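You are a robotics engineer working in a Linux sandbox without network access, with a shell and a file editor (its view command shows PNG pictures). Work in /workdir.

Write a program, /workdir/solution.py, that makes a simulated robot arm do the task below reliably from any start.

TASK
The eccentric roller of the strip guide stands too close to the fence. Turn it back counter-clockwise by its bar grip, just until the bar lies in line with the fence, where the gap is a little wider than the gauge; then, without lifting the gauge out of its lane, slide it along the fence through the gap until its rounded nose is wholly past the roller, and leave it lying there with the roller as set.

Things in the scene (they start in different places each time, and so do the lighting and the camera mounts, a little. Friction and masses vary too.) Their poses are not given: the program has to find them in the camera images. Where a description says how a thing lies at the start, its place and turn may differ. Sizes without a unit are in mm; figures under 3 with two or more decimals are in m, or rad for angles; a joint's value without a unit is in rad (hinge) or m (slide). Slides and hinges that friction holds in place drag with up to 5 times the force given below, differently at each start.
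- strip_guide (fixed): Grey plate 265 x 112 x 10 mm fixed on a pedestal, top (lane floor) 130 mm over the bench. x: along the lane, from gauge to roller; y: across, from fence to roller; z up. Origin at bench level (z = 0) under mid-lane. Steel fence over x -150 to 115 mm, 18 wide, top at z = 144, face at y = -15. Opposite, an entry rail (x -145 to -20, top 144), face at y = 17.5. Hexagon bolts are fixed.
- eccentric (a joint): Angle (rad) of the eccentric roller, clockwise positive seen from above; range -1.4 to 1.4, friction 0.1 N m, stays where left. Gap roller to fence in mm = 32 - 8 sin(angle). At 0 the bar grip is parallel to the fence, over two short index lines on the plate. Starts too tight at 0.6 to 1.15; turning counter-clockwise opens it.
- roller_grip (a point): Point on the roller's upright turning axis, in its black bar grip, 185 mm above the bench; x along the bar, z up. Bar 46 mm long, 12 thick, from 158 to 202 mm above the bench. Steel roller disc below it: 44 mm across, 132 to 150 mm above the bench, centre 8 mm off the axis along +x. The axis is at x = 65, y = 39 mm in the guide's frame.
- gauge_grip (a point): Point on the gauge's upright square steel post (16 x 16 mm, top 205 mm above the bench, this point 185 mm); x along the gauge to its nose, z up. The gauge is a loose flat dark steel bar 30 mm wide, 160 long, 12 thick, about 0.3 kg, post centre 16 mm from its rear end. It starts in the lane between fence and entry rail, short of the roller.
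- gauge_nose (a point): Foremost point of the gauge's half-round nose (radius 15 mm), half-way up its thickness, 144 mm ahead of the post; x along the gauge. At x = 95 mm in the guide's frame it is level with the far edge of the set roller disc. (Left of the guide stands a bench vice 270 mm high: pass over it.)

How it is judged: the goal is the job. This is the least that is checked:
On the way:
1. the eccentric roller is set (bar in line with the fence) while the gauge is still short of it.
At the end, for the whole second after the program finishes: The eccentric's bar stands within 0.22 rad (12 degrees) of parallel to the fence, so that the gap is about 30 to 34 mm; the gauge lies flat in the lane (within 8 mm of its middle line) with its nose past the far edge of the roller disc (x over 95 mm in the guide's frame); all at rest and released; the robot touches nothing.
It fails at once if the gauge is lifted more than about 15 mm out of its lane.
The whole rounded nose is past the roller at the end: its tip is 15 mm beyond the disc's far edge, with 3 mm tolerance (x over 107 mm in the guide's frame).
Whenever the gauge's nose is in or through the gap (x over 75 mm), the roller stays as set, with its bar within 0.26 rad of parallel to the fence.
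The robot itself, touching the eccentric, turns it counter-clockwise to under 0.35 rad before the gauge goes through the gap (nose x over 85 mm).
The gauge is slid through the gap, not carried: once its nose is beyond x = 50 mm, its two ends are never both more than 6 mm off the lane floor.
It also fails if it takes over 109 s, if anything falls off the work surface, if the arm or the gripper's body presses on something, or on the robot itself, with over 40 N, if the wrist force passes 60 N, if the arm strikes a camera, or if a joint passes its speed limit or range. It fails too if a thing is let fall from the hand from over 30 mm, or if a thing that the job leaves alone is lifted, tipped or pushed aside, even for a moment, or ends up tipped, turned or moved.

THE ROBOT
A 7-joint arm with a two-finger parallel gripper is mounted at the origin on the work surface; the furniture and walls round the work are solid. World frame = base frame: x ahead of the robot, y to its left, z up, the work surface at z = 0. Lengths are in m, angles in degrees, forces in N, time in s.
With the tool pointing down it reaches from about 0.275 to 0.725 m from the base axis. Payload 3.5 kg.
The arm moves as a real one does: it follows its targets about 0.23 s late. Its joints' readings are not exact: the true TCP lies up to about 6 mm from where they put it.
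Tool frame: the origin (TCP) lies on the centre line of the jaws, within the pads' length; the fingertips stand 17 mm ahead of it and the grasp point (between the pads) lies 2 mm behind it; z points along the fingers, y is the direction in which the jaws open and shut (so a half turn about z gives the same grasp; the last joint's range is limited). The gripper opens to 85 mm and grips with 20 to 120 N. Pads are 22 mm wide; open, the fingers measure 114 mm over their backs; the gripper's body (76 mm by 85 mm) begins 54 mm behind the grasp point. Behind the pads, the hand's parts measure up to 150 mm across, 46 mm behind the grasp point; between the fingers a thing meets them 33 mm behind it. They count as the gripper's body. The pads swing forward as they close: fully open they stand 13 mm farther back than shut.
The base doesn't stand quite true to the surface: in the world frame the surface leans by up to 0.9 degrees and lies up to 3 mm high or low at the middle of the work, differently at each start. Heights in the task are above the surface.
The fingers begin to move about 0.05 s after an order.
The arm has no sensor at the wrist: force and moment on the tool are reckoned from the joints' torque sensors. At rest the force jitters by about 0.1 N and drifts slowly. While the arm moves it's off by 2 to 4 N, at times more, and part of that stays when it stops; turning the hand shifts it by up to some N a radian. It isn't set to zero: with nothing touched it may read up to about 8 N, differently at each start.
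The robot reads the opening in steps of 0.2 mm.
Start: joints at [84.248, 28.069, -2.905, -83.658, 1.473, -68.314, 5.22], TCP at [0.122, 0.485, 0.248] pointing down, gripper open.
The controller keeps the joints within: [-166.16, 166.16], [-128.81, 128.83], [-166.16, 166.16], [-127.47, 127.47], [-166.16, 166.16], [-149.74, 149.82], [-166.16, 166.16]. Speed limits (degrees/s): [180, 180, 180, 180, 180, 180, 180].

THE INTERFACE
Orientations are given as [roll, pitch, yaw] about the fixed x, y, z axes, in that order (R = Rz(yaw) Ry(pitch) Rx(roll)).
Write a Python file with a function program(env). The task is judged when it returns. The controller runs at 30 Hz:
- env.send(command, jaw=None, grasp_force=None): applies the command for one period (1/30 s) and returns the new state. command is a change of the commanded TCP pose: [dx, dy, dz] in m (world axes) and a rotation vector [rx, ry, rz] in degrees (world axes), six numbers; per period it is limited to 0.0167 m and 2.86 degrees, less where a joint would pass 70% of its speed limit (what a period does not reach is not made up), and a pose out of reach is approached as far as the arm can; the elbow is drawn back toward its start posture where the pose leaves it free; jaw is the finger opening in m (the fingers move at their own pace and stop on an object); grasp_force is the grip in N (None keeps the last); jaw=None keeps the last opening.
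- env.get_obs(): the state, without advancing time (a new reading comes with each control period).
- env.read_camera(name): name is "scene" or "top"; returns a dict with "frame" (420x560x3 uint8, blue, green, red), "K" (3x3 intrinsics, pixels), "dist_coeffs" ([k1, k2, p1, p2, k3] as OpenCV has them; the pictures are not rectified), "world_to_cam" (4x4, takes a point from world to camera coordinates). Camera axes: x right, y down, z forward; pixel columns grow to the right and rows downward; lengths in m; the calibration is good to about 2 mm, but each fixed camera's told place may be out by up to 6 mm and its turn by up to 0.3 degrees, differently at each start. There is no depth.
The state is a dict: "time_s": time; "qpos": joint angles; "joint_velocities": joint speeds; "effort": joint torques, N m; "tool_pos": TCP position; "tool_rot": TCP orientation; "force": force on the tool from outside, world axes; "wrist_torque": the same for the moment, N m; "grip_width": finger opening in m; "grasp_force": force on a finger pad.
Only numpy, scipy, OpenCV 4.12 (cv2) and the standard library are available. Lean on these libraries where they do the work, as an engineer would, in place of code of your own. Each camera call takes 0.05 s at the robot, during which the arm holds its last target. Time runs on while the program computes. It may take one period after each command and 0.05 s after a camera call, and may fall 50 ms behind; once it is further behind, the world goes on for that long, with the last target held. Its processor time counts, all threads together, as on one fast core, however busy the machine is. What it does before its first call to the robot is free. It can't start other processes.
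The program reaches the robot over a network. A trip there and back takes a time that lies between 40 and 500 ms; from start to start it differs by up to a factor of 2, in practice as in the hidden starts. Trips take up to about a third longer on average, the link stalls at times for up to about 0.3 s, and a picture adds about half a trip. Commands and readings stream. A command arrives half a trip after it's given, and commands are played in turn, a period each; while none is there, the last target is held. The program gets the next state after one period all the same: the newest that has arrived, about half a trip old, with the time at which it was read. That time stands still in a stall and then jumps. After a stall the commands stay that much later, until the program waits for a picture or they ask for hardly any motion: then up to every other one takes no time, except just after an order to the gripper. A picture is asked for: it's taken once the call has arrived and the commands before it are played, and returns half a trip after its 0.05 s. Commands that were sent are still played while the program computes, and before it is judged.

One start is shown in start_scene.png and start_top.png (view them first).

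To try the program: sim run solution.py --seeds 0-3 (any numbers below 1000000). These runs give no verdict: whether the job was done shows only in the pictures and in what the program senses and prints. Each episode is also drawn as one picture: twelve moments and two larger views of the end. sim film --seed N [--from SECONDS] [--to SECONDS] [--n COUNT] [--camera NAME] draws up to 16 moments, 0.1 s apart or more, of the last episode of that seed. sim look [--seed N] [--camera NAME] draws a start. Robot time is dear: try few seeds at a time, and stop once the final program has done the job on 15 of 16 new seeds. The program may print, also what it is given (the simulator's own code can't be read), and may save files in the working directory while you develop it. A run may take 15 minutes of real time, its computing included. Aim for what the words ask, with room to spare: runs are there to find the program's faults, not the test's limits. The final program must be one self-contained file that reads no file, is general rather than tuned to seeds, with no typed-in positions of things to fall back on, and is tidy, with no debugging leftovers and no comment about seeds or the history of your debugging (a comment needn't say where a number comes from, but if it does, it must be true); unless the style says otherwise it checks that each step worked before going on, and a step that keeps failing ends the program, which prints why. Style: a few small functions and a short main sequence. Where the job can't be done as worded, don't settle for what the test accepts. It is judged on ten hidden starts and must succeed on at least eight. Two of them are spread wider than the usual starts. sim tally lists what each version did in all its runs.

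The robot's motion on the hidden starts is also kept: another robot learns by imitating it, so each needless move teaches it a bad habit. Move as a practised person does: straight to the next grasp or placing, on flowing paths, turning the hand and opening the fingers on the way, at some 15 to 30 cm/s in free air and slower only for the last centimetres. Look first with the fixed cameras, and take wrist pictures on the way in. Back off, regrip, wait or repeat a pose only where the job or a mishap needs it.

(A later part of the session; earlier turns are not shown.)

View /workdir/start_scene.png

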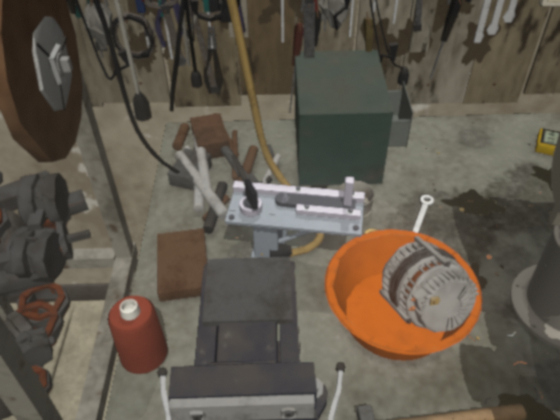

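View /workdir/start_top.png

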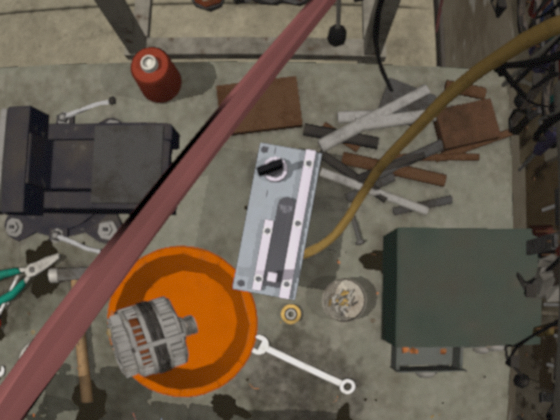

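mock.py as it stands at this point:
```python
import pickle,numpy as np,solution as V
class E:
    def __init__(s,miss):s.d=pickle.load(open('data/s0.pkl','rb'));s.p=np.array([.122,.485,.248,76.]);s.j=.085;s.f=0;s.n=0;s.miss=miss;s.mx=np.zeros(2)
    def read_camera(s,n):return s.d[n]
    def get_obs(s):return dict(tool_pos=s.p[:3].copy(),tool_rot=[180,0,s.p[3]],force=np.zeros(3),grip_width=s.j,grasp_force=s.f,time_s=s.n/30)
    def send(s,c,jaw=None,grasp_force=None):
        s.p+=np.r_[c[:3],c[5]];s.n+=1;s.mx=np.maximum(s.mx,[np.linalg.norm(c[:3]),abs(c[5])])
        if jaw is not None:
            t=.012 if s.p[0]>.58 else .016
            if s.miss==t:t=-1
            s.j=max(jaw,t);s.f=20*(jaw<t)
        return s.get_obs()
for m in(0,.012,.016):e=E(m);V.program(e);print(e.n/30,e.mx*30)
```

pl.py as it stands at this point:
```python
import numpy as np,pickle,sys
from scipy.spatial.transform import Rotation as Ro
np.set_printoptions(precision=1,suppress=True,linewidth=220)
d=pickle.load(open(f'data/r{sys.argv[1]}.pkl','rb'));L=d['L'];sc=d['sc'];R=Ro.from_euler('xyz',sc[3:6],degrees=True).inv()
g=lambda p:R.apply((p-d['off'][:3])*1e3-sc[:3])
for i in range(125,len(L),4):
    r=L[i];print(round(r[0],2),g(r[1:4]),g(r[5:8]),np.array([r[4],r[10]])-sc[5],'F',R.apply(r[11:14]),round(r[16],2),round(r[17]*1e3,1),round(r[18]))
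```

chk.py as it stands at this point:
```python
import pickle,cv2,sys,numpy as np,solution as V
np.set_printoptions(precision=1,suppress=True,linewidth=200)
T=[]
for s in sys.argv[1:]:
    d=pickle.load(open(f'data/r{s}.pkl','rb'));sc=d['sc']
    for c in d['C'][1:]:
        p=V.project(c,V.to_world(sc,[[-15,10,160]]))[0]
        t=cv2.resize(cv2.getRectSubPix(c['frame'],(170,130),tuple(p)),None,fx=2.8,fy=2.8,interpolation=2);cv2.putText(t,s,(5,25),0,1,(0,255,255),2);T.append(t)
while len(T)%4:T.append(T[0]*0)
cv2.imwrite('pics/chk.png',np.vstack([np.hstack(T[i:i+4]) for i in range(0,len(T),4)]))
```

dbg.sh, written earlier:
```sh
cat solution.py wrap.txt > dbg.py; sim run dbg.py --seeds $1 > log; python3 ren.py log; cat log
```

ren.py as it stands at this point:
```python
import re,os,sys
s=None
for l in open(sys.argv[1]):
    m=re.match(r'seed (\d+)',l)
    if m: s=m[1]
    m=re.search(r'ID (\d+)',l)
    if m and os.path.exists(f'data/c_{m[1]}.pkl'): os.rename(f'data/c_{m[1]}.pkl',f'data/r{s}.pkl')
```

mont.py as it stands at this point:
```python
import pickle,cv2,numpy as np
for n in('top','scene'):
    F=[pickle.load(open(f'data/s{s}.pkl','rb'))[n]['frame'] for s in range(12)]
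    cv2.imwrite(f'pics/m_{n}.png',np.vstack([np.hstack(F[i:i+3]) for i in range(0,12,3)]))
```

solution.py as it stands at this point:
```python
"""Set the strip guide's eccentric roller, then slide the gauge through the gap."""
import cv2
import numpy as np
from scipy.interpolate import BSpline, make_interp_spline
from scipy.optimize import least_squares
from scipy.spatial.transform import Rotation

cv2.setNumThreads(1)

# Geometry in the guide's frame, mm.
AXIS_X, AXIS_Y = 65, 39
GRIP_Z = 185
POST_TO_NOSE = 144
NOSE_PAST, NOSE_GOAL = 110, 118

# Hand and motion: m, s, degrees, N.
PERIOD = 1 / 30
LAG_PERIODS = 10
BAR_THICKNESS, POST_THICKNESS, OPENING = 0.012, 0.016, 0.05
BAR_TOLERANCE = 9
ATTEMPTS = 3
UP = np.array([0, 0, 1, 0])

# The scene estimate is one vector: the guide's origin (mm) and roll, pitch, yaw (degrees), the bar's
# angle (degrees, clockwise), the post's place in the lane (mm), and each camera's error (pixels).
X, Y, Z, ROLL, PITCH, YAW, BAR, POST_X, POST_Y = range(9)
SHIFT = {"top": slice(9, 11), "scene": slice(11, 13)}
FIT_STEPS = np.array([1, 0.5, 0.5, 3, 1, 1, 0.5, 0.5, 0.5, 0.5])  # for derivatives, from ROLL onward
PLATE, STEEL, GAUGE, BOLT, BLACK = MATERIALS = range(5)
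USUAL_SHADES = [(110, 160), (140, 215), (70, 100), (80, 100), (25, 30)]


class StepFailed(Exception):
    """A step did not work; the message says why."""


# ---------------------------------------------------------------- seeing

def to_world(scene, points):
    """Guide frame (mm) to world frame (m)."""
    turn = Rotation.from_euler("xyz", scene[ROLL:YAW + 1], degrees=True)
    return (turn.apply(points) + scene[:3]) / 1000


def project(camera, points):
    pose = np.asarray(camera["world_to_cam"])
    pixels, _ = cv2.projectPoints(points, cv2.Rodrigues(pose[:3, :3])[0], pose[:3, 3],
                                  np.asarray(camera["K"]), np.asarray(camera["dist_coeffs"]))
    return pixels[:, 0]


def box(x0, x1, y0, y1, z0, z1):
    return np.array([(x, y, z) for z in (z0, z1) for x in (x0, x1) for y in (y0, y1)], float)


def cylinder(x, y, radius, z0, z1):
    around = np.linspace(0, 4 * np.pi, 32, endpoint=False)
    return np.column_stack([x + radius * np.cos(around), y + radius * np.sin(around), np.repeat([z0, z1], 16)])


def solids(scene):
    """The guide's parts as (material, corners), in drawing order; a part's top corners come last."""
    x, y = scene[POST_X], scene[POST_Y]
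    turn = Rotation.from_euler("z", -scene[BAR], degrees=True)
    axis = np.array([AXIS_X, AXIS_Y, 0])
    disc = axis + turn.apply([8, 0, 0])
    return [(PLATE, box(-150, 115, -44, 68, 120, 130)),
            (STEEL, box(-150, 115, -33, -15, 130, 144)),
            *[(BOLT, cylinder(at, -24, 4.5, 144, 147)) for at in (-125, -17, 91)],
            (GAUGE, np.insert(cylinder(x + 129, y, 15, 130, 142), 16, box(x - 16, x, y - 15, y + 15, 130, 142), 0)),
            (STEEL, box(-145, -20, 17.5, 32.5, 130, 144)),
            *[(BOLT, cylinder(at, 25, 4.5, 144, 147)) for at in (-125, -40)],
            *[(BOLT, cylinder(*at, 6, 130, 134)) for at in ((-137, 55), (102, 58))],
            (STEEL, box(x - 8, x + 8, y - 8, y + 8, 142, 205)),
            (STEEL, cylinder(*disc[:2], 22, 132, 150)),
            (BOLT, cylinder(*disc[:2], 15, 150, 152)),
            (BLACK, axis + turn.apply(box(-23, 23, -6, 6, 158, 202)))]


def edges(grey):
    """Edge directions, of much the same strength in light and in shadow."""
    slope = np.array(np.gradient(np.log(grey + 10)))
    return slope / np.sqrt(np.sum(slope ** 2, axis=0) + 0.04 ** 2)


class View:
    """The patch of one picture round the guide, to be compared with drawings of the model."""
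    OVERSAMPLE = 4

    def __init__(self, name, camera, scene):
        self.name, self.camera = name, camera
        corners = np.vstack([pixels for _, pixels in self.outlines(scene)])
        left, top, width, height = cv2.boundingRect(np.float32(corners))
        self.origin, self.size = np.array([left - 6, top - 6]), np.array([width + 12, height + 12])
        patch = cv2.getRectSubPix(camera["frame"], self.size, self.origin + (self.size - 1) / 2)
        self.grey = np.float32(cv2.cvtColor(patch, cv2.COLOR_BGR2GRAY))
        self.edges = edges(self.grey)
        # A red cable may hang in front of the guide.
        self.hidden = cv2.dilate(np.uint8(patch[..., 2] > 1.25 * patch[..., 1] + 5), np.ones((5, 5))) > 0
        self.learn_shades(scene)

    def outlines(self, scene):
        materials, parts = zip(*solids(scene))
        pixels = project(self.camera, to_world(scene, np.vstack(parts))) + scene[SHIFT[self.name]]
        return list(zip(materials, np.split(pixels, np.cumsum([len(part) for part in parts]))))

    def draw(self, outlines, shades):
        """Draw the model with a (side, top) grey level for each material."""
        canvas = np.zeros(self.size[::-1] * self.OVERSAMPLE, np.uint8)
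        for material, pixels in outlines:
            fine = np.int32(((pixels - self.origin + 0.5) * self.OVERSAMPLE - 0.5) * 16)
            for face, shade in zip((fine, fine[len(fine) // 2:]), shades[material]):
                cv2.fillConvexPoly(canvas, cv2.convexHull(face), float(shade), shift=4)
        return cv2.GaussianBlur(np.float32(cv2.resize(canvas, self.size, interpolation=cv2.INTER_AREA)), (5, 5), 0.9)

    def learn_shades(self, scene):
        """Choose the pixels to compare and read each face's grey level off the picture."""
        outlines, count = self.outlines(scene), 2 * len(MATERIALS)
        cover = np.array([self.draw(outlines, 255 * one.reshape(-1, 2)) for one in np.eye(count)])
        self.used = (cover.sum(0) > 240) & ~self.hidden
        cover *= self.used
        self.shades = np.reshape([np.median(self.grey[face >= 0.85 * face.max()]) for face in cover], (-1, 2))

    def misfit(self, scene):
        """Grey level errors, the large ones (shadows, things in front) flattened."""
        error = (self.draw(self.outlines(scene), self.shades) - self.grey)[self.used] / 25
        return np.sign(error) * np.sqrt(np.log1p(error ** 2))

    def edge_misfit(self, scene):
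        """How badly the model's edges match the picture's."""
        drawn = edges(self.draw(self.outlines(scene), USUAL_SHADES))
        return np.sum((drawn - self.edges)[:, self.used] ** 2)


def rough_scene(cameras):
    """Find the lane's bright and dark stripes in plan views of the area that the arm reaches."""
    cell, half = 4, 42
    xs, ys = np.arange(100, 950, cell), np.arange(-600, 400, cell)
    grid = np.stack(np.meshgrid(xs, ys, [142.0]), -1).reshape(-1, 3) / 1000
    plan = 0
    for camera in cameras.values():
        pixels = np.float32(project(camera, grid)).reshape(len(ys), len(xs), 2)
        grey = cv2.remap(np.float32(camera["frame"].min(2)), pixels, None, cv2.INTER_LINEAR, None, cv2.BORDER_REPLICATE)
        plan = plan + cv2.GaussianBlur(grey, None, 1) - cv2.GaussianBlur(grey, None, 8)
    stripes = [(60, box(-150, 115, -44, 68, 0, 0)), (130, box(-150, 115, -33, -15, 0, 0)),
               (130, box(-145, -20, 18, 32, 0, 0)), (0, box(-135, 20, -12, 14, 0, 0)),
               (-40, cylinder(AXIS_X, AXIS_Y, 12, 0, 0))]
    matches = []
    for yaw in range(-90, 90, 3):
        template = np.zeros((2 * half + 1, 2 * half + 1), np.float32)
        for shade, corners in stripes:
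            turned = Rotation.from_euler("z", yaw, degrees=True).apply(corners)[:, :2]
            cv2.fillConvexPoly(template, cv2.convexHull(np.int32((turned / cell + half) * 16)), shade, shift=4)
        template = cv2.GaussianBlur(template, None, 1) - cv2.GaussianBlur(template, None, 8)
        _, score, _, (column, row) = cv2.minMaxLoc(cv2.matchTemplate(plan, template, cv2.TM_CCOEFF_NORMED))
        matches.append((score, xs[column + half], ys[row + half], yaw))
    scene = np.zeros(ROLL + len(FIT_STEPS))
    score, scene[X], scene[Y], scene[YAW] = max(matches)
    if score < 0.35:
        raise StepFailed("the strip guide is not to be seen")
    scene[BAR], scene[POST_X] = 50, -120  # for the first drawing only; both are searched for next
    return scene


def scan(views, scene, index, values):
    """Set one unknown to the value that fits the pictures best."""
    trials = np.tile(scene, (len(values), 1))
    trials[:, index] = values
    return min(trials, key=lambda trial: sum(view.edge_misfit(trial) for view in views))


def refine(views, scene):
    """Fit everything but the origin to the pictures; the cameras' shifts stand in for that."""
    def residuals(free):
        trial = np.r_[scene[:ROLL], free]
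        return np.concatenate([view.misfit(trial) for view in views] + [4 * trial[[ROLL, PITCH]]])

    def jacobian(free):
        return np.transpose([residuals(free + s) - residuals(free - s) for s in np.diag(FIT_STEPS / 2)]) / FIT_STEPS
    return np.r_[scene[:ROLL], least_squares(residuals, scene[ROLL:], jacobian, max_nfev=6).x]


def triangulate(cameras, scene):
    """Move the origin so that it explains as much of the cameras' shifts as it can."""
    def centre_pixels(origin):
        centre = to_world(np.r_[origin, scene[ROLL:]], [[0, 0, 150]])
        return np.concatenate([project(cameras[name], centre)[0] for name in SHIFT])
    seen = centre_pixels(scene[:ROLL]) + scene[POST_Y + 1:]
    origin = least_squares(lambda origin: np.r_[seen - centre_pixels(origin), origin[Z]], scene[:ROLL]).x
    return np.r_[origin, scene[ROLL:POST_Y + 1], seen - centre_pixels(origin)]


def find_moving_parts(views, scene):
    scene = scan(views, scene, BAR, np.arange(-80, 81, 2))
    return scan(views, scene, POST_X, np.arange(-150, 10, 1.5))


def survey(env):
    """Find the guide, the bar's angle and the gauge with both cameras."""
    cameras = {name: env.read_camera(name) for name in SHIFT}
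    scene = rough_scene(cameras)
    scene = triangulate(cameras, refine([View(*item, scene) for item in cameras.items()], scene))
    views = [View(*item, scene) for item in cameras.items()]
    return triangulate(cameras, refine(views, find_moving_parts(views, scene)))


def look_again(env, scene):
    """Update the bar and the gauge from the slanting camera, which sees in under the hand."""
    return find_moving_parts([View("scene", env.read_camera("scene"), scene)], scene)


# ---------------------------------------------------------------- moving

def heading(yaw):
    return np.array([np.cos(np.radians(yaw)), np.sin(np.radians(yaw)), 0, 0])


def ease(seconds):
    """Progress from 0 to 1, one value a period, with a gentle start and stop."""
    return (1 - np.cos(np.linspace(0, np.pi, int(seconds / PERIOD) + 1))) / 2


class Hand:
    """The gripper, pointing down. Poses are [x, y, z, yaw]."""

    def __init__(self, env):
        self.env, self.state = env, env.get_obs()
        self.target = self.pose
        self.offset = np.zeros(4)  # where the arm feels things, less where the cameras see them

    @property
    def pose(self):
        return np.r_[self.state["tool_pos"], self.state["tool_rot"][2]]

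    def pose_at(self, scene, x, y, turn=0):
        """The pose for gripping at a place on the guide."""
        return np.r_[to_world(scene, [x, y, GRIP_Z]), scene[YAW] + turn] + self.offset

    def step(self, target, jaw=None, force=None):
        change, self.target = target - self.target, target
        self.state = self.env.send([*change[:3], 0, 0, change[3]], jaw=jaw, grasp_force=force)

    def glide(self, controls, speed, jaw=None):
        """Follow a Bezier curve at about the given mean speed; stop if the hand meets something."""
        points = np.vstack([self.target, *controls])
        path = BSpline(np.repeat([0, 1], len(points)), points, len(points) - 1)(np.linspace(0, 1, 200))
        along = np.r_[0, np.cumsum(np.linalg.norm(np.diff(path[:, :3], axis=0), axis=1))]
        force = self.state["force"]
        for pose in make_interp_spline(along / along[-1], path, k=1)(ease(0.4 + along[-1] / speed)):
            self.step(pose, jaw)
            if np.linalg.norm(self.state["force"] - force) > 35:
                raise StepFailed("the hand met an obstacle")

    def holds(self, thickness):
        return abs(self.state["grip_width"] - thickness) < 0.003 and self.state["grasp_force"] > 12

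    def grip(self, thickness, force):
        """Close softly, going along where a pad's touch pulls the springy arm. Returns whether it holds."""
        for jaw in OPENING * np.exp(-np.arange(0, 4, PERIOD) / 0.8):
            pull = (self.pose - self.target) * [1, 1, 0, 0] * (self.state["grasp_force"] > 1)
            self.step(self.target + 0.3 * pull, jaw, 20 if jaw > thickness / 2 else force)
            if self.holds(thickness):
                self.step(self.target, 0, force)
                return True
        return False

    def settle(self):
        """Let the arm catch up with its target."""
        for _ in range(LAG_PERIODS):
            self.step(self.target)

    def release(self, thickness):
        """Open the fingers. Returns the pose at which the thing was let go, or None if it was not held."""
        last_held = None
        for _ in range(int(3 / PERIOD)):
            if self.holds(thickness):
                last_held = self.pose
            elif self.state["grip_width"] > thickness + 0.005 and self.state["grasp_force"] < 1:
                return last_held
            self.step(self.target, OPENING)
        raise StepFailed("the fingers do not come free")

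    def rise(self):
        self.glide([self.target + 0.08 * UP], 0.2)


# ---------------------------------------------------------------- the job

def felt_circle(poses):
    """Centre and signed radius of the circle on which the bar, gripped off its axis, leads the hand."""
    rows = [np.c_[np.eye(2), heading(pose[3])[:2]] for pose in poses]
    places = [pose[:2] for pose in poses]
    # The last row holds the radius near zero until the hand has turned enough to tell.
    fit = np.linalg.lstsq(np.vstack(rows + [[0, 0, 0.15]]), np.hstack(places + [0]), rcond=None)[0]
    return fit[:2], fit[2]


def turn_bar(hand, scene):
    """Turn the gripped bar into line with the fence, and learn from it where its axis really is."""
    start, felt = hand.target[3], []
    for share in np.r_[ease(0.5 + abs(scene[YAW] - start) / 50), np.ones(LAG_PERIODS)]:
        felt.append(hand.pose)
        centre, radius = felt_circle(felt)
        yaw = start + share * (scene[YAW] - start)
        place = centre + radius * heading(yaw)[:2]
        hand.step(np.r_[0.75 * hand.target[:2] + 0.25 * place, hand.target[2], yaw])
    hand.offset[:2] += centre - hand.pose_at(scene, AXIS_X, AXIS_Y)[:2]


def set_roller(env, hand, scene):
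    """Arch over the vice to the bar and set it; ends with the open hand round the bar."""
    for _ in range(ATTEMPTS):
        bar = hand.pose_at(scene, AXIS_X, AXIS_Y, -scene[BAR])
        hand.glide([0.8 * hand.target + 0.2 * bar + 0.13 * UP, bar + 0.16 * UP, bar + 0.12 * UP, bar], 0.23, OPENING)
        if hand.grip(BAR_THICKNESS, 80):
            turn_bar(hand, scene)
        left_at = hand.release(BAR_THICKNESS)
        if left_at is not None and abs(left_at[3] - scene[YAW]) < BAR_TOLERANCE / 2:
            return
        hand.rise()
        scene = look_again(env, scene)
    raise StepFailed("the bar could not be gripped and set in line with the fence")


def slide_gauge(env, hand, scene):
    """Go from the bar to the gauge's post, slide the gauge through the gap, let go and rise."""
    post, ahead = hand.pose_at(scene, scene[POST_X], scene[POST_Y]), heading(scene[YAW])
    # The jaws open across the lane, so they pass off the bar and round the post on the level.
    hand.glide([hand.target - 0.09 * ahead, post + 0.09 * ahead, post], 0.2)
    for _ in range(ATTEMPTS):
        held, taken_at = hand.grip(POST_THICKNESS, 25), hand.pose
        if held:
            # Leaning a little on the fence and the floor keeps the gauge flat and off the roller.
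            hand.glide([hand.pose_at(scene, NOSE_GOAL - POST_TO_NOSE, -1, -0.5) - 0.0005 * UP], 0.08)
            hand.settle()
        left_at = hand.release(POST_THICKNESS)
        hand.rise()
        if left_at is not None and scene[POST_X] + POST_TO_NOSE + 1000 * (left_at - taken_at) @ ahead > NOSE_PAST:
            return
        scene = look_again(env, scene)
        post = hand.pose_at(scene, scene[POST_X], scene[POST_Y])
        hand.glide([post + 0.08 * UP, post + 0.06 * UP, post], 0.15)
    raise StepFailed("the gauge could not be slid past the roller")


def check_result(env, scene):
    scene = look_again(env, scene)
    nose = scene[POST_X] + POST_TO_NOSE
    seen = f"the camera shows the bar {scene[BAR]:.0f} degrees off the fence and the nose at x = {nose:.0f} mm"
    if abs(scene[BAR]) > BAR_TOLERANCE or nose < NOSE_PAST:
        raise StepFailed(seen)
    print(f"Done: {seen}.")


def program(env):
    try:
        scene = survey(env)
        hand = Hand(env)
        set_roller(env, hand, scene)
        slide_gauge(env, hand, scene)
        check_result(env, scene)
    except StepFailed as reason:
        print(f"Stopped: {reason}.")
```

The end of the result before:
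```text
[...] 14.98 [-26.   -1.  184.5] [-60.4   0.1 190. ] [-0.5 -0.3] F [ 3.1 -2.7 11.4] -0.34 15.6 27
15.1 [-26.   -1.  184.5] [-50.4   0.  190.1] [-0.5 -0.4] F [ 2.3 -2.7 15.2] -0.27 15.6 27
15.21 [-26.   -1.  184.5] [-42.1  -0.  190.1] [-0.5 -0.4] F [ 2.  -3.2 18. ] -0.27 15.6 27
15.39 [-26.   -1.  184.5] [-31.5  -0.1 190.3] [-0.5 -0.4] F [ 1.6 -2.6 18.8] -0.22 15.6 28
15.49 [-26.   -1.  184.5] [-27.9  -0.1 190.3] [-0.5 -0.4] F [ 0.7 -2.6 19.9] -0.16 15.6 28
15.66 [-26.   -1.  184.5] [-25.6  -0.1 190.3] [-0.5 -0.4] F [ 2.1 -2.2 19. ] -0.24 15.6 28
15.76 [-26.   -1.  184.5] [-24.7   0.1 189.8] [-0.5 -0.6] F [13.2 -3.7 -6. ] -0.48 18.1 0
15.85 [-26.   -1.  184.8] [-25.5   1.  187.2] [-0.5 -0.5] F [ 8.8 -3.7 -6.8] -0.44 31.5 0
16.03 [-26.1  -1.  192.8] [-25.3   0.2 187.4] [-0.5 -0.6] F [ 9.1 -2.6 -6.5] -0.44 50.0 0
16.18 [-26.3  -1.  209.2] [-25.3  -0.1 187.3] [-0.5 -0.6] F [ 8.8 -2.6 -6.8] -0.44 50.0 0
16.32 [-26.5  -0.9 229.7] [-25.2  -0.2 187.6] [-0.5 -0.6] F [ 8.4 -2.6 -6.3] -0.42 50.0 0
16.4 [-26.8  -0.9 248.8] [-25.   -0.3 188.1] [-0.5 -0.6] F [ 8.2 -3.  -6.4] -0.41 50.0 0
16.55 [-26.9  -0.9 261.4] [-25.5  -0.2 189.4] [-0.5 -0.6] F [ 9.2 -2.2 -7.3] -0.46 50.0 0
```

```bash
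cd /workdir; python3 - <<'E'
s=open('solution.py').read()
def cut(a,b,new):
    global s
    i=s.index(a);j=s.index(b,i) if b else len(s);s=s[:i]+new+s[j:]
s=s.replace("class Hand:",'''def curve(points, speed):
    """Poses, one a period, along a Bezier curve at about the given mean speed."""
    path = BSpline(np.repeat([0, 1], len(points)), points, len(points) - 1)(np.linspace(0, 1, 200))
    along = np.r_[0, np.cumsum(np.linalg.norm(np.diff(path[:, :3], axis=0), axis=1))]
    return list(make_interp_spline(along / along[-1], path, k=1)(ease(0.4 + along[-1] / speed)))


class Hand:''')
cut("    def glide","    def holds",'''    def glide(self, controls, speed):
        """Move the open hand through free air; stop if it meets something."""
        free_force = self.force
        for pose in curve([self.target, *controls], speed):
            self.step(pose, OPENING)
            if np.linalg.norm(self.force - free_force) > 35:
                raise StepFailed("the hand met an obstacle")

    def slide(self, goal, free_force):
        """Push the held thing along its floor, easing off the downward load; give up if it jams."""
        relief = 0
        for pose in curve([self.target, goal], 0.08) + [goal] * LAG_PERIODS:
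            load = self.force - free_force
            if np.linalg.norm(load[:2]) > 30:
                return
            relief += 0.1 * (np.clip(0.0003 * (load[2] - 3), 0, 0.0025) - relief)
            self.step(pose + relief * UP)

''')
cut("    def settle","    def release","")
s=s.replace('''    def pose_at''','''    @property
    def force(self):
        return np.array(self.state["force"])

    def pose_at''')
cut("        held, taken_at =","        left_at = hand.release(POST",'''        free_force = hand.force
        held = hand.grip(POST_THICKNESS, 25)
        taken_at = hand.pose
        if held:
            # Leaning a little on the fence keeps the gauge off the roller.
            hand.slide(hand.pose_at(scene, NOSE_GOAL - POST_TO_NOSE, y=-1, turn=-0.5), free_force)
''')
s=s.replace('''        scene = look_again(env, scene)
        post =''','''        scene = look_again(env, scene)
        if abs(scene[BAR]) > BAR_TOLERANCE:
            raise StepFailed("the roller did not stay as set")
        post =''').replace("0.23, OPENING)","0.21)")
open('solution.py','w').write(s)
w=open('wrap.txt').read()
w=w.replace("    C.append(env.read_camera('top'))\n","""    for i in range(60):env.send([-.005*(i<50),.004*(i<50),.002*(i<50),0,0,0])
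    e=survey(env);print('END bar %.1f nose %.1f y %.1f'%(e[BAR],e[POST_X]+144,e[POST_Y]))
    C.append(env.read_camera('top'))
""")
open('wrap.txt','w').write(w)
E
sed -i "s/d\['C'\]\[1:\]/d['C'][2:]/" chk.py
python3 mock.py && sh dbg.sh 2,6,9,11 && for s in 2 6 9 11; do echo; python3 pl.py $s | tail -26 | head -22|awk 'NR%2'; done; python3 chk.py 2 6 9 11
```

View /workdir/pics/chk.png

```text
Stopped: the camera shows the bar 56 degrees off the fence and the nose at x = 32 mm.
13.2 [ 0.30469311 53.61126194]
Stopped: the bar could not be gripped and set in line with the fence.
22.5 [ 0.30469311 50.4457617 ]
Stopped: the roller did not stay as set.
14.366666666666667 [ 0.30469311 53.61126194]
seed 2: ran (23.17 s, 1.76 s of it while the program computed)
  peaks (forces smoothed over 0.04 s; joint_speed as a share of its limit): {'wrist_N': 21.35, 'joint_speed': 0.25}
  printed:
    [ 576.3 -121.9   -1.     0.7    0.   -12.3   46.1 -116.3    0.3    1.9   -1.7    1.8    3. ]
    offset [ 0.3 -8.8  0.   0. ]
    Done: the camera shows the bar 2 degrees off the fence and the nose at x = 118 mm.
    END bar -1.6 nose 117.3 y -0.9
    ID 66046287
seed 6: ran (23.67 s, 1.68 s of it while the program computed)
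  peaks (forces smoothed over 0.04 s; joint_speed as a share of its limit): {'wrist_N': 17.28, 'joint_speed': 0.27}
  printed:
    [ 540.7 -168.6   -0.    -0.5    0.6   -4.6   58.9 -110.2   -0.1   -0.1    1.2   -1.4   -0.1]
    offset [-0.2 -2.2  0.   0. ]
    Done: the camera shows the bar -2 degrees off the fence and the nose at x = 118 mm.
    END bar -0.5 nose 119.2 y -0.4
    ID 57807307
seed 9: ran (22.21 s, 1.79 s of it while the program computed)
  peaks (forces smoothed over 0.04 s; joint_speed as a share of its limit): {'wrist_N': 22.85, 'joint_speed': 0.26}
  printed:
    [ 637.3 -102.4   -0.5   -0.2    0.9    5.4   39.3 -114.6    0.3    1.    -2.6    2.8    1.7]
    offset [ 0.7 -7.2  0.   0. ]
    Done: the camera shows the bar 0 degrees off the fence and the nose at x = 120 mm.
    END bar -2.6 nose 118.7 y -0.0
    ID 64570022
seed 11: ran (23.88 s, 1.67 s of it while the program computed)
  peaks (forces smoothed over 0.04 s; joint_speed as a share of its limit): {'wrist_N': 31.67, 'joint_speed': 0.3}
  printed:
    [ 617.1 -161.7   -0.2   -0.1   -0.3  -13.7   64.6 -124.4    0.4    0.3    1.2   -1.4    0.3]
    offset [ 8.6 -4.   0.   0. ]
    Done: the camera shows the bar -4 degrees off the fence and the nose at x = 117 mm.
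    END bar 0.2 nose 115.9 y -0.4
    ID 63638111
seed 2 drawn, picture: /workdir/pics/film_27_2.png
seed 6 drawn, picture: /workdir/pics/film_27_6.png
seed 9 drawn, picture: /workdir/pics/film_27_9.png
seed 11 drawn, picture: /workdir/pics/film_27_11.png
4 run

12.82 [-116.3    0.3  185. ] [-115.5    0.1  185.7] [ 0.  -0.1] F [-0.9 -3.5 -5.4] -0.04 18.9 0
13.1 [-116.1    0.3  185. ] [-115.3    0.3  185.3] [-0.  -0.1] F [-3.  -2.8 -1.7] -0.11 15.8 22
13.34 [-107.6    0.2  185.3] [-115.     0.3  185.3] [-0.  -0.1] F [-3.4 -2.5 -1. ] -0.1 15.8 22
13.63 [-88.   -0.1 185.5] [-115.     0.3  185.3] [-0.2 -0.1] F [-3.3 -2.1 -0.4] -0.12 15.8 25
13.9 [-63.3  -0.4 185.4] [-111.1    0.3  185.3] [-0.3 -0. ] F [-2.9 -2.7 -5.1] -0.11 15.8 25
14.11 [-40.9  -0.8 185.2] [-100.1    0.3  185.4] [-0.4 -0.1] F [-3.7 -2.5 -5.9] -0.19 15.8 24
14.44 [-27.7  -1.  185.1] [-72.3   0.1 185.4] [-0.5 -0.3] F [-4.8 -0.1 -4.2] -0.26 15.8 25
14.64 [-26.   -1.  185.4] [-54.2   0.  185.4] [-0.5 -0.4] F [-4.5  1.4  0.6] -0.12 15.8 25
14.92 [-26.  -1. 186.] [-33.8  -0.  185.4] [-0.5 -0.4] F [-7.1  1.9  5. ] -0.18 15.8 26
15.21 [-26.  -1. 186.] [-25.4  -0.1 185.4] [-0.5 -0.5] F [-8.5  2.4  5.3] -0.25 15.8 27
15.5 [-26.   -1.  186.3] [-24.7  -1.8 185.4] [-0.5 -0.6] F [-3.2 -1.5 -3.8] -0.25 37.7 0

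13.39 [-110.2   -0.1  185. ] [-109.7    3.5  191. ] [ 0.  -0.1] F [ 2.3 -0.5 -0.4] 0.4 19.4 0
13.65 [-109.9    0.9  185. ] [-108.9    3.2  191.1] [ 0.  -0.1] F [ 1.1 -2.   0.7] 0.4 15.8 20
13.93 [-102.9    0.7  185. ] [-108.8    3.2  191.1] [-0.  -0.1] F [ 1.3 -2.8  0.1] 0.41 15.8 20
14.15 [-84.3   0.3 185. ] [-108.8    3.2  191.1] [-0.2 -0.1] F [ 1.8 -3.3 -0.3] 0.4 15.6 26
14.48 [-60.3  -0.2 185. ] [-107.2    3.3  191.2] [-0.3 -0.1] F [-0.6 -6.4 -0.5] 0.27 15.6 26
14.59 [-38.8  -0.7 185. ] [-103.7    3.2  191.2] [-0.4 -0.2] F [-1.8 -3.7 -0.5] 0.01 15.6 26
15.0 [-27.  -1. 185.] [-75.3   3.2 191.2] [-0.5 -0.3] F [-1.5 -7.6  2.3] 0.26 15.6 26
15.27 [-26.   -1.  185.2] [-57.7   3.  191.2] [-0.5 -0.4] F [-2.2 -6.   4.7] 0.14 15.6 26
15.52 [-26.   -1.  185.3] [-39.1   2.8 191.1] [-0.5 -0.5] F [-2.8 -5.2  9.2] 0.06 15.6 27
15.76 [-26.   -1.  185.3] [-27.7   2.7 191.1] [-0.5 -0.5] F [-2.6 -2.4 10.1] -0.12 15.6 27
16.05 [-26.   -1.  188.3] [-24.8   4.7 190.2] [-0.5 -0.5] F [0.9 0.  0.2] 0.13 37.7 0

12.36 [-114.6    0.3  185. ] [-113.5   -0.1  185.8] [ 0.  -0.1] F [-4.9 -4.5 -3.5] 0.64 20.9 0
12.63 [-114.6    0.3  185. ] [-113.8    0.1  185.1] [ 0. -0.] F [-4.6 -4.5 -4.9] 0.7 15.8 12
12.85 [-111.7    0.2  185. ] [-113.5   -0.2  185.1] [-0.  -0.1] F [-6.2 -4.4 -2.2] 0.71 15.8 21
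13.12 [-97.4   0.  185. ] [-113.3   -0.3  185.1] [-0.1 -0.1] F [-6.3 -4.8 -2.7] 0.72 15.6 25
13.44 [-74.8  -0.3 185. ] [-111.4   -0.4  185.2] [-0.2 -0.1] F [-7.1 -4.5 -5.4] 0.76 15.6 25
13.65 [-50.8  -0.6 185. ] [-103.1   -0.3  185.2] [-0.4 -0.2] F [-6.9 -3.9 -6.6] 0.69 15.6 25
13.97 [-32.7  -0.9 185. ] [-79.3  -0.3 185.4] [-0.5 -0.2] F [-7.8 -3.3 -1.2] 0.68 15.6 26
14.22 [-26.   -1.  185.2] [-56.3  -0.3 185.5] [-0.5 -0.3] F [-9.4 -0.6  3.5] 0.69 15.6 26
14.48 [-26.   -1.  185.8] [-37.3  -0.3 185.6] [-0.5 -0.4] F [-9.8 -1.   7.4] 0.81 15.6 27
14.77 [-26.   -1.  186.1] [-25.9  -0.3 185.7] [-0.5 -0.4] F [-10.6   0.3   9.6] 0.82 15.6 27
15.02 [-26.   -1.  186.4] [-24.7  -1.2 185.1] [-0.5 -0.5] F [-6.4 -3.6 -2.2] 0.66 30.2 0

13.88 [-124.1    0.4  185. ] [-123.4    0.4  185.1] [ 0.  -0.1] F [-7.   4.4 -2.6] 0.3 15.8 21
14.17 [-119.1    0.4  185. ] [-123.2    0.4  185.1] [-0.  -0.1] F [-6.4  4.1 -3.9] 0.28 15.8 21
14.37 [-102.3    0.1  185. ] [-123.2    0.4  185.1] [-0.1 -0.1] F [-5.9  4.3 -4. ] 0.29 15.6 26
14.69 [-78.3  -0.2 185. ] [-122.4    0.4  185.2] [-0.2 -0.1] F [-7.   4.4 -3.7] 0.29 15.6 25
14.96 [-53.4  -0.6 185. ] [-113.3    0.4  185.2] [-0.4 -0.1] F [-7.3  3.6 -3.6] 0.3 15.6 25
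15.11 [-34.3  -0.9 185. ] [-103.2    0.4  185.2] [-0.5 -0.1] F [-7.5  3.1 -2.8] 0.26 15.6 26
15.48 [-26.1  -1.  185.2] [-70.8   0.1 185.3] [-0.5 -0.3] F [-9.2  5.1  2.1] 0.24 15.6 26
15.74 [-26.   -1.  185.7] [-47.2  -0.1 185.3] [-0.5 -0.4] F [-7.4  5.2  6.3] 0.15 15.6 27
16.0 [-26.  -1. 186.] [-31.1  -0.1 185.4] [-0.5 -0.5] F [-10.    6.9   9.1] 0.28 15.6 27
16.3 [-26.  -1. 186.] [-25.1  -0.2 185.4] [-0.5 -0.5] F [-8.6  6.7  4.7] 0.3 15.6 27
16.56 [-26.   -1.  191.4] [-25.2  -1.2 184.9] [-0.5 -0.6] F [-5.9  3.7 -3.1] 0.29 49.6 0
```

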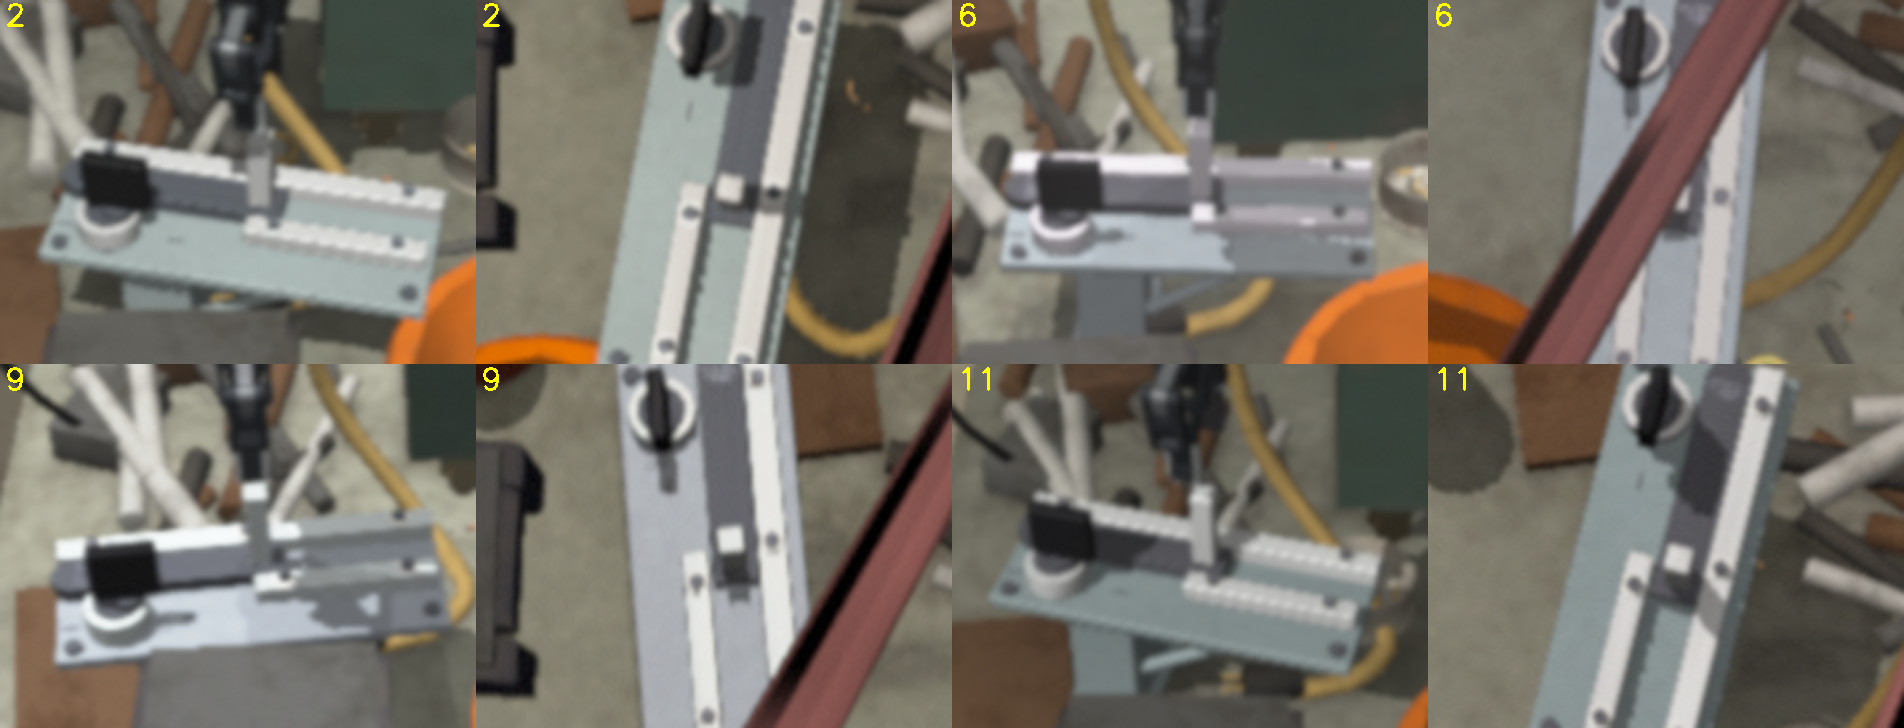

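```bash
cd /workdir; python3 - <<'E'
import pickle,numpy as np
np.set_printoptions(precision=1,suppress=True,linewidth=200)
for s in (0,1,2,6,9,11):
    L=pickle.load(open(f'data/r{s}.pkl','rb'))['L'];i=np.argmax(L[:,18]>.5)-2
    print(s,L[0,1:4]*1e3,L[0,8:11],L[0,19:],'bias',(L[i,5:8]-L[i,1:4])*1e3,L[i,8:10],L[i,10]-L[i,4])
for s in range(14):
    o=pickle.load(open(f'data/s{s}.pkl','rb'))['obs'];print(s,o['tool_pos']*1e3,o['tool_rot'],o['qpos'])
E
python3 pl.py 11 | sed -n 8,42p
cat > t0.py <<'E'
def program(env):
    o=env.get_obs();print(o['time_s'],o['tool_pos'],o['tool_rot'])
    for i in range(36):
        o=env.send([0]*6)
        if i%5==0:print(o['time_s'],o['tool_pos'])
E
sim run t0.py --seeds 6
```

```text
0 [120.4 484.5 244.1] [-180.     0.5   76. ] [ 84.2  28.5  -2.8 -83.7   1.5 -68.3   5.2] bias [1.2 0.4 4.2] [-180.    0.] -0.07186910547297032
1 [120.4 485.4 248. ] [-179.9    0.    76. ] [ 84.3  28.1  -2.8 -83.7   1.5 -68.3   5.2] bias [0.5 0.4 1.8] [180.   0.] 0.12132691592840672
2 [120.5 485.4 248.1] [-179.9    0.    76. ] [ 84.2  28.1  -2.8 -83.7   1.5 -68.3   5.2] bias [ 1.1 -0.5  0.2] [180.   0.] -0.06924592222411263
6 [119.9 481.6 242.2] [-180.     0.8   76. ] [ 84.3  28.5  -2.8 -84.    1.5 -68.3   5.2] bias [1.7 3.2 6.1] [180.   0.] -0.07555448164949041
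9 [120.4 485.4 248. ] [-179.9    0.    76. ] [ 84.3  28.1  -2.8 -83.7   1.5 -68.3   5.2] bias [ 1.3 -0.5  0.3] [-180.   -0.] -0.08263972219898363
11 [120.6 485.3 248.1] [-179.9    0.    76. ] [ 84.2  28.1  -2.8 -83.7   1.5 -68.3   5.2] bias [ 1.1 -0.4  0.4] [-180.   -0.] -0.06744175749359727
0 [120.4 484.5 244.1] [-180.     0.5   76. ] [ 84.2  28.5  -2.8 -83.7   1.5 -68.3   5.2]
1 [120.4 485.4 248. ] [-179.9    0.    76. ] [ 84.3  28.1  -2.8 -83.7   1.5 -68.3   5.2]
2 [120.5 485.4 248.1] [-179.9    0.    76. ] [ 84.2  28.1  -2.8 -83.7   1.5 -68.3   5.2]
3 [120.6 484.5 244.2] [-180.     0.5   76. ] [ 84.2  28.5  -2.8 -83.7   1.5 -68.3   5.2]
4 [120.4 485.4 248. ] [-179.9    0.    76. ] [ 84.3  28.1  -2.8 -83.7   1.5 -68.3   5.2]
5 [120.4 484.5 244.1] [-180.     0.5   76. ] [ 84.2  28.5  -2.8 -83.7   1.5 -68.3   5.2]
6 [119.9 481.6 242.2] [-180.     0.8   76. ] [ 84.3  28.5  -2.8 -84.    1.5 -68.3   5.2]
7 [120.6 485.4 248.1] [-179.9    0.    76. ] [ 84.2  28.1  -2.8 -83.7   1.5 -68.3   5.2]
8 [120.5 485.4 248.1] [-179.9    0.    76. ] [ 84.3  28.1  -2.8 -83.7   1.5 -68.3   5.2]
9 [120.4 485.4 248. ] [-179.9    0.    76. ] [ 84.3  28.1  -2.8 -83.7   1.5 -68.3   5.2]
10 [119.9 481.6 242.2] [-180.     0.8   76. ] [ 84.3  28.5  -2.8 -84.    1.5 -68.3   5.2]
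11 [120.6 485.3 248.1] [-179.9    0.    76. ] [ 84.2  28.1  -2.8 -83.7   1.5 -68.3   5.2]
12 [120.6 485.3 248.1] [-179.9    0.    76. ] [ 84.2  28.1  -2.8 -83.7   1.5 -68.3   5.2]
13 [120.  481.6 242.2] [-180.     0.8   76. ] [ 84.3  28.5  -2.8 -84.    1.5 -68.3   5.2]
6.82 [ 55.7  40.8 185.1] [ 56.   41.6 206.8] [-64.6 -64.5] F [-4.7  6.8 -3.2] 0.07 50.0 0
6.97 [ 55.7  40.8 185.1] [ 56.2  41.1 194.9] [-64.6 -64.6] F [-4.8  6.5 -1.8] 0.06 50.0 0
7.08 [ 55.7  40.8 185.1] [ 56.2  40.9 188.8] [-64.6 -64.7] F [-5.2  6.5 -1.2] 0.04 50.0 0
7.22 [ 55.7  40.8 185.1] [ 56.7  40.7 186.6] [-64.6 -64.7] F [-6.1  5.7 -1.3] -0.02 45.0 0
7.36 [ 55.7  40.8 185.1] [ 56.9  40.7 185.9] [-64.6 -64.7] F [-5.5  6.  -1. ] 0.01 38.0 0
7.5 [ 55.7  40.8 185.1] [ 56.9  40.6 185.6] [-64.6 -64.7] F [-5.4  5.7 -0.7] -0.01 31.9 0
7.6 [ 55.7  40.8 185.1] [ 56.9  40.6 185.4] [-64.6 -64.7] F [-5.4  5.4 -0.7] -0.02 28.1 0
7.76 [ 56.3  40.9 185.1] [ 58.1  41.3 185.6] [-64.6 -64.7] F [ 2.2  6.4 -3. ] -0.05 23.1 2
7.88 [ 58.1  41.4 185. ] [ 59.2  41.8 185.7] [-64.6 -64.7] F [ 7.1  7.4 -6.9] -0.0 20.3 6
8.03 [ 59.5  41.9 185. ] [ 60.7  42.5 185.8] [-64.6 -64.6] F [14.2  8.2 -9.7] -0.02 16.6 10
8.15 [ 60.8  42.5 185. ] [ 61.6  42.9 185.8] [-64.6 -64.6] F [20.1  9.3 -9.4] -0.01 14.3 12
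8.27 [ 61.5  42.9 185. ] [ 62.4  43.3 185.9] [-64.4 -64.6] F [ 23.9   9.2 -12.4] -0.05 12.4 14
8.43 [ 62.   43.1 185. ] [ 62.8  43.5 185.9] [-62.6 -64.6] F [19.   9.3 -7.9] -0.05 11.8 20
8.56 [ 62.3  43.3 185. ] [ 62.8  43.5 185.9] [-59.1 -64.6] F [ 15.8   7.9 -10.3] -0.06 11.8 20
8.64 [ 62.5  43.3 185. ] [ 62.8  43.5 185.9] [-54.1 -64.6] F [ 12.7   7.2 -14.7] -0.06 11.8 20
8.81 [ 62.6  43.4 185. ] [ 62.9  43.5 186. ] [-47.9 -64.6] F [  3.8   6.1 -10.3] -0.04 11.0 83
8.97 [ 62.7  43.4 185. ] [ 63.   43.5 186. ] [-40.8 -64.5] F [-2.1  5.5 -7.4] -0.29 11.0 83
9.08 [ 62.8  43.5 185. ] [ 62.9  43.4 185.9] [-33.3 -63.2] F [-5.7  6.2 -1.2] -0.37 11.0 84
9.18 [ 63.   43.7 185. ] [ 62.9  43.3 185.9] [-25.7 -61.3] F [-12.9   6.6   7. ] -0.4 11.0 85
9.37 [ 62.8  43.5 185. ] [ 62.5  43.1 185.9] [-18.4 -55.6] F [-17.5   7.4   8.2] -0.33 11.0 85
9.5 [ 62.   42.5 185. ] [ 62.   42.7 185.9] [-12. -50.] F [-18.1   6.1   6.3] -0.35 11.0 85
9.61 [ 61.3  41.4 185. ] [ 61.7  42.4 185.9] [ -6.6 -44.6] F [-19.9   6.5   7.5] -0.26 11.0 84
9.71 [ 60.8  40.6 185. ] [ 61.4  42.  185.9] [ -2.7 -39.3] F [-22.6   7.    9. ] -0.2 11.0 85
9.89 [ 60.6  39.9 185. ] [ 60.9  41.3 185.8] [ -0.5 -29.2] F [-27.7   3.2   9.8] -0.26 11.0 85
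10.02 [ 60.4  39.5 185. ] [ 60.7  40.7 185.8] [  0.  -22.4] F [-27.7   3.1  10.1] -0.16 11.0 85
10.16 [ 60.3  39.3 185. ] [ 60.4  40.1 185.8] [  0.  -15.3] F [-23.1   2.6   9.7] -0.14 11.0 86
10.27 [ 60.2  39.1 185. ] [ 60.2  39.6 185.8] [  0.  -10.5] F [-19.8   3.8   8.3] -0.09 11.0 86
10.42 [ 60.2  39.1 185. ] [ 60.1  39.1 185.8] [ 0.  -5.1] F [-17.5   5.9   4.2] 0.02 11.0 85
10.56 [ 60.2  39.1 185. ] [ 60.1  38.8 185.8] [ 0.  -2.3] F [-15.8   5.8   4.2] -0.01 11.0 85
10.69 [ 60.2  39.1 185. ] [ 60.1  38.7 185.8] [ 0.  -0.9] F [-14.6   6.2   4. ] -0.03 11.0 85
10.8 [ 60.2  39.1 185. ] [ 60.1  38.6 185.8] [ 0.  -0.5] F [-14.2   5.8   3.9] -0.05 11.0 85
10.96 [ 60.2  39.1 185. ] [ 61.1  38.6 185. ] [ 0.  -0.1] F [-5.8  2.6 -3.3] 0.23 21.7 0
11.09 [ 57.6  39.1 185. ] [ 61.4  38.5 185.4] [ 0. -0.] F [-5.2  2.5 -2.6] 0.21 41.7 0
11.22 [ 46.2  38.8 185.1] [ 61.5  38.  185.6] [ 0.  -0.1] F [-5.1  2.4 -2.7] 0.22 50.0 0
11.36 [ 27.   37.  185.2] [ 61.2  37.9 185.3] [-0.  -0.1] F [-4.8  2.6 -2.8] 0.22 50.0 0
seed 6: ran (2.8 s)
  peaks (forces smoothed over 0.04 s; joint_speed as a share of its limit): {'wrist_N': 0.25, 'joint_speed': 0.0}
  printed:
    0.0 [0.11988325 0.48163055 0.24219114] [-179.99521827    0.82913684   75.99425422]
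    0.0 [0.11988325 0.48163055 0.24219114]
    0.025 [0.11986612 0.4816106  0.24214586]
    0.175 [0.11988867 0.48162669 0.2421881 ]
    0.35 [0.11991142 0.48163092 0.24221133]
    0.5167 [0.11992011 0.48163874 0.24222722]
    0.6833 [0.11992912 0.48164169 0.2422385 ]
    0.85 [0.11993469 0.48164371 0.24224483]
    0.95 [0.11993387 0.48164031 0.24224146]
seed 6 drawn, picture: /workdir/pics/film_28_6.png
1 run
```

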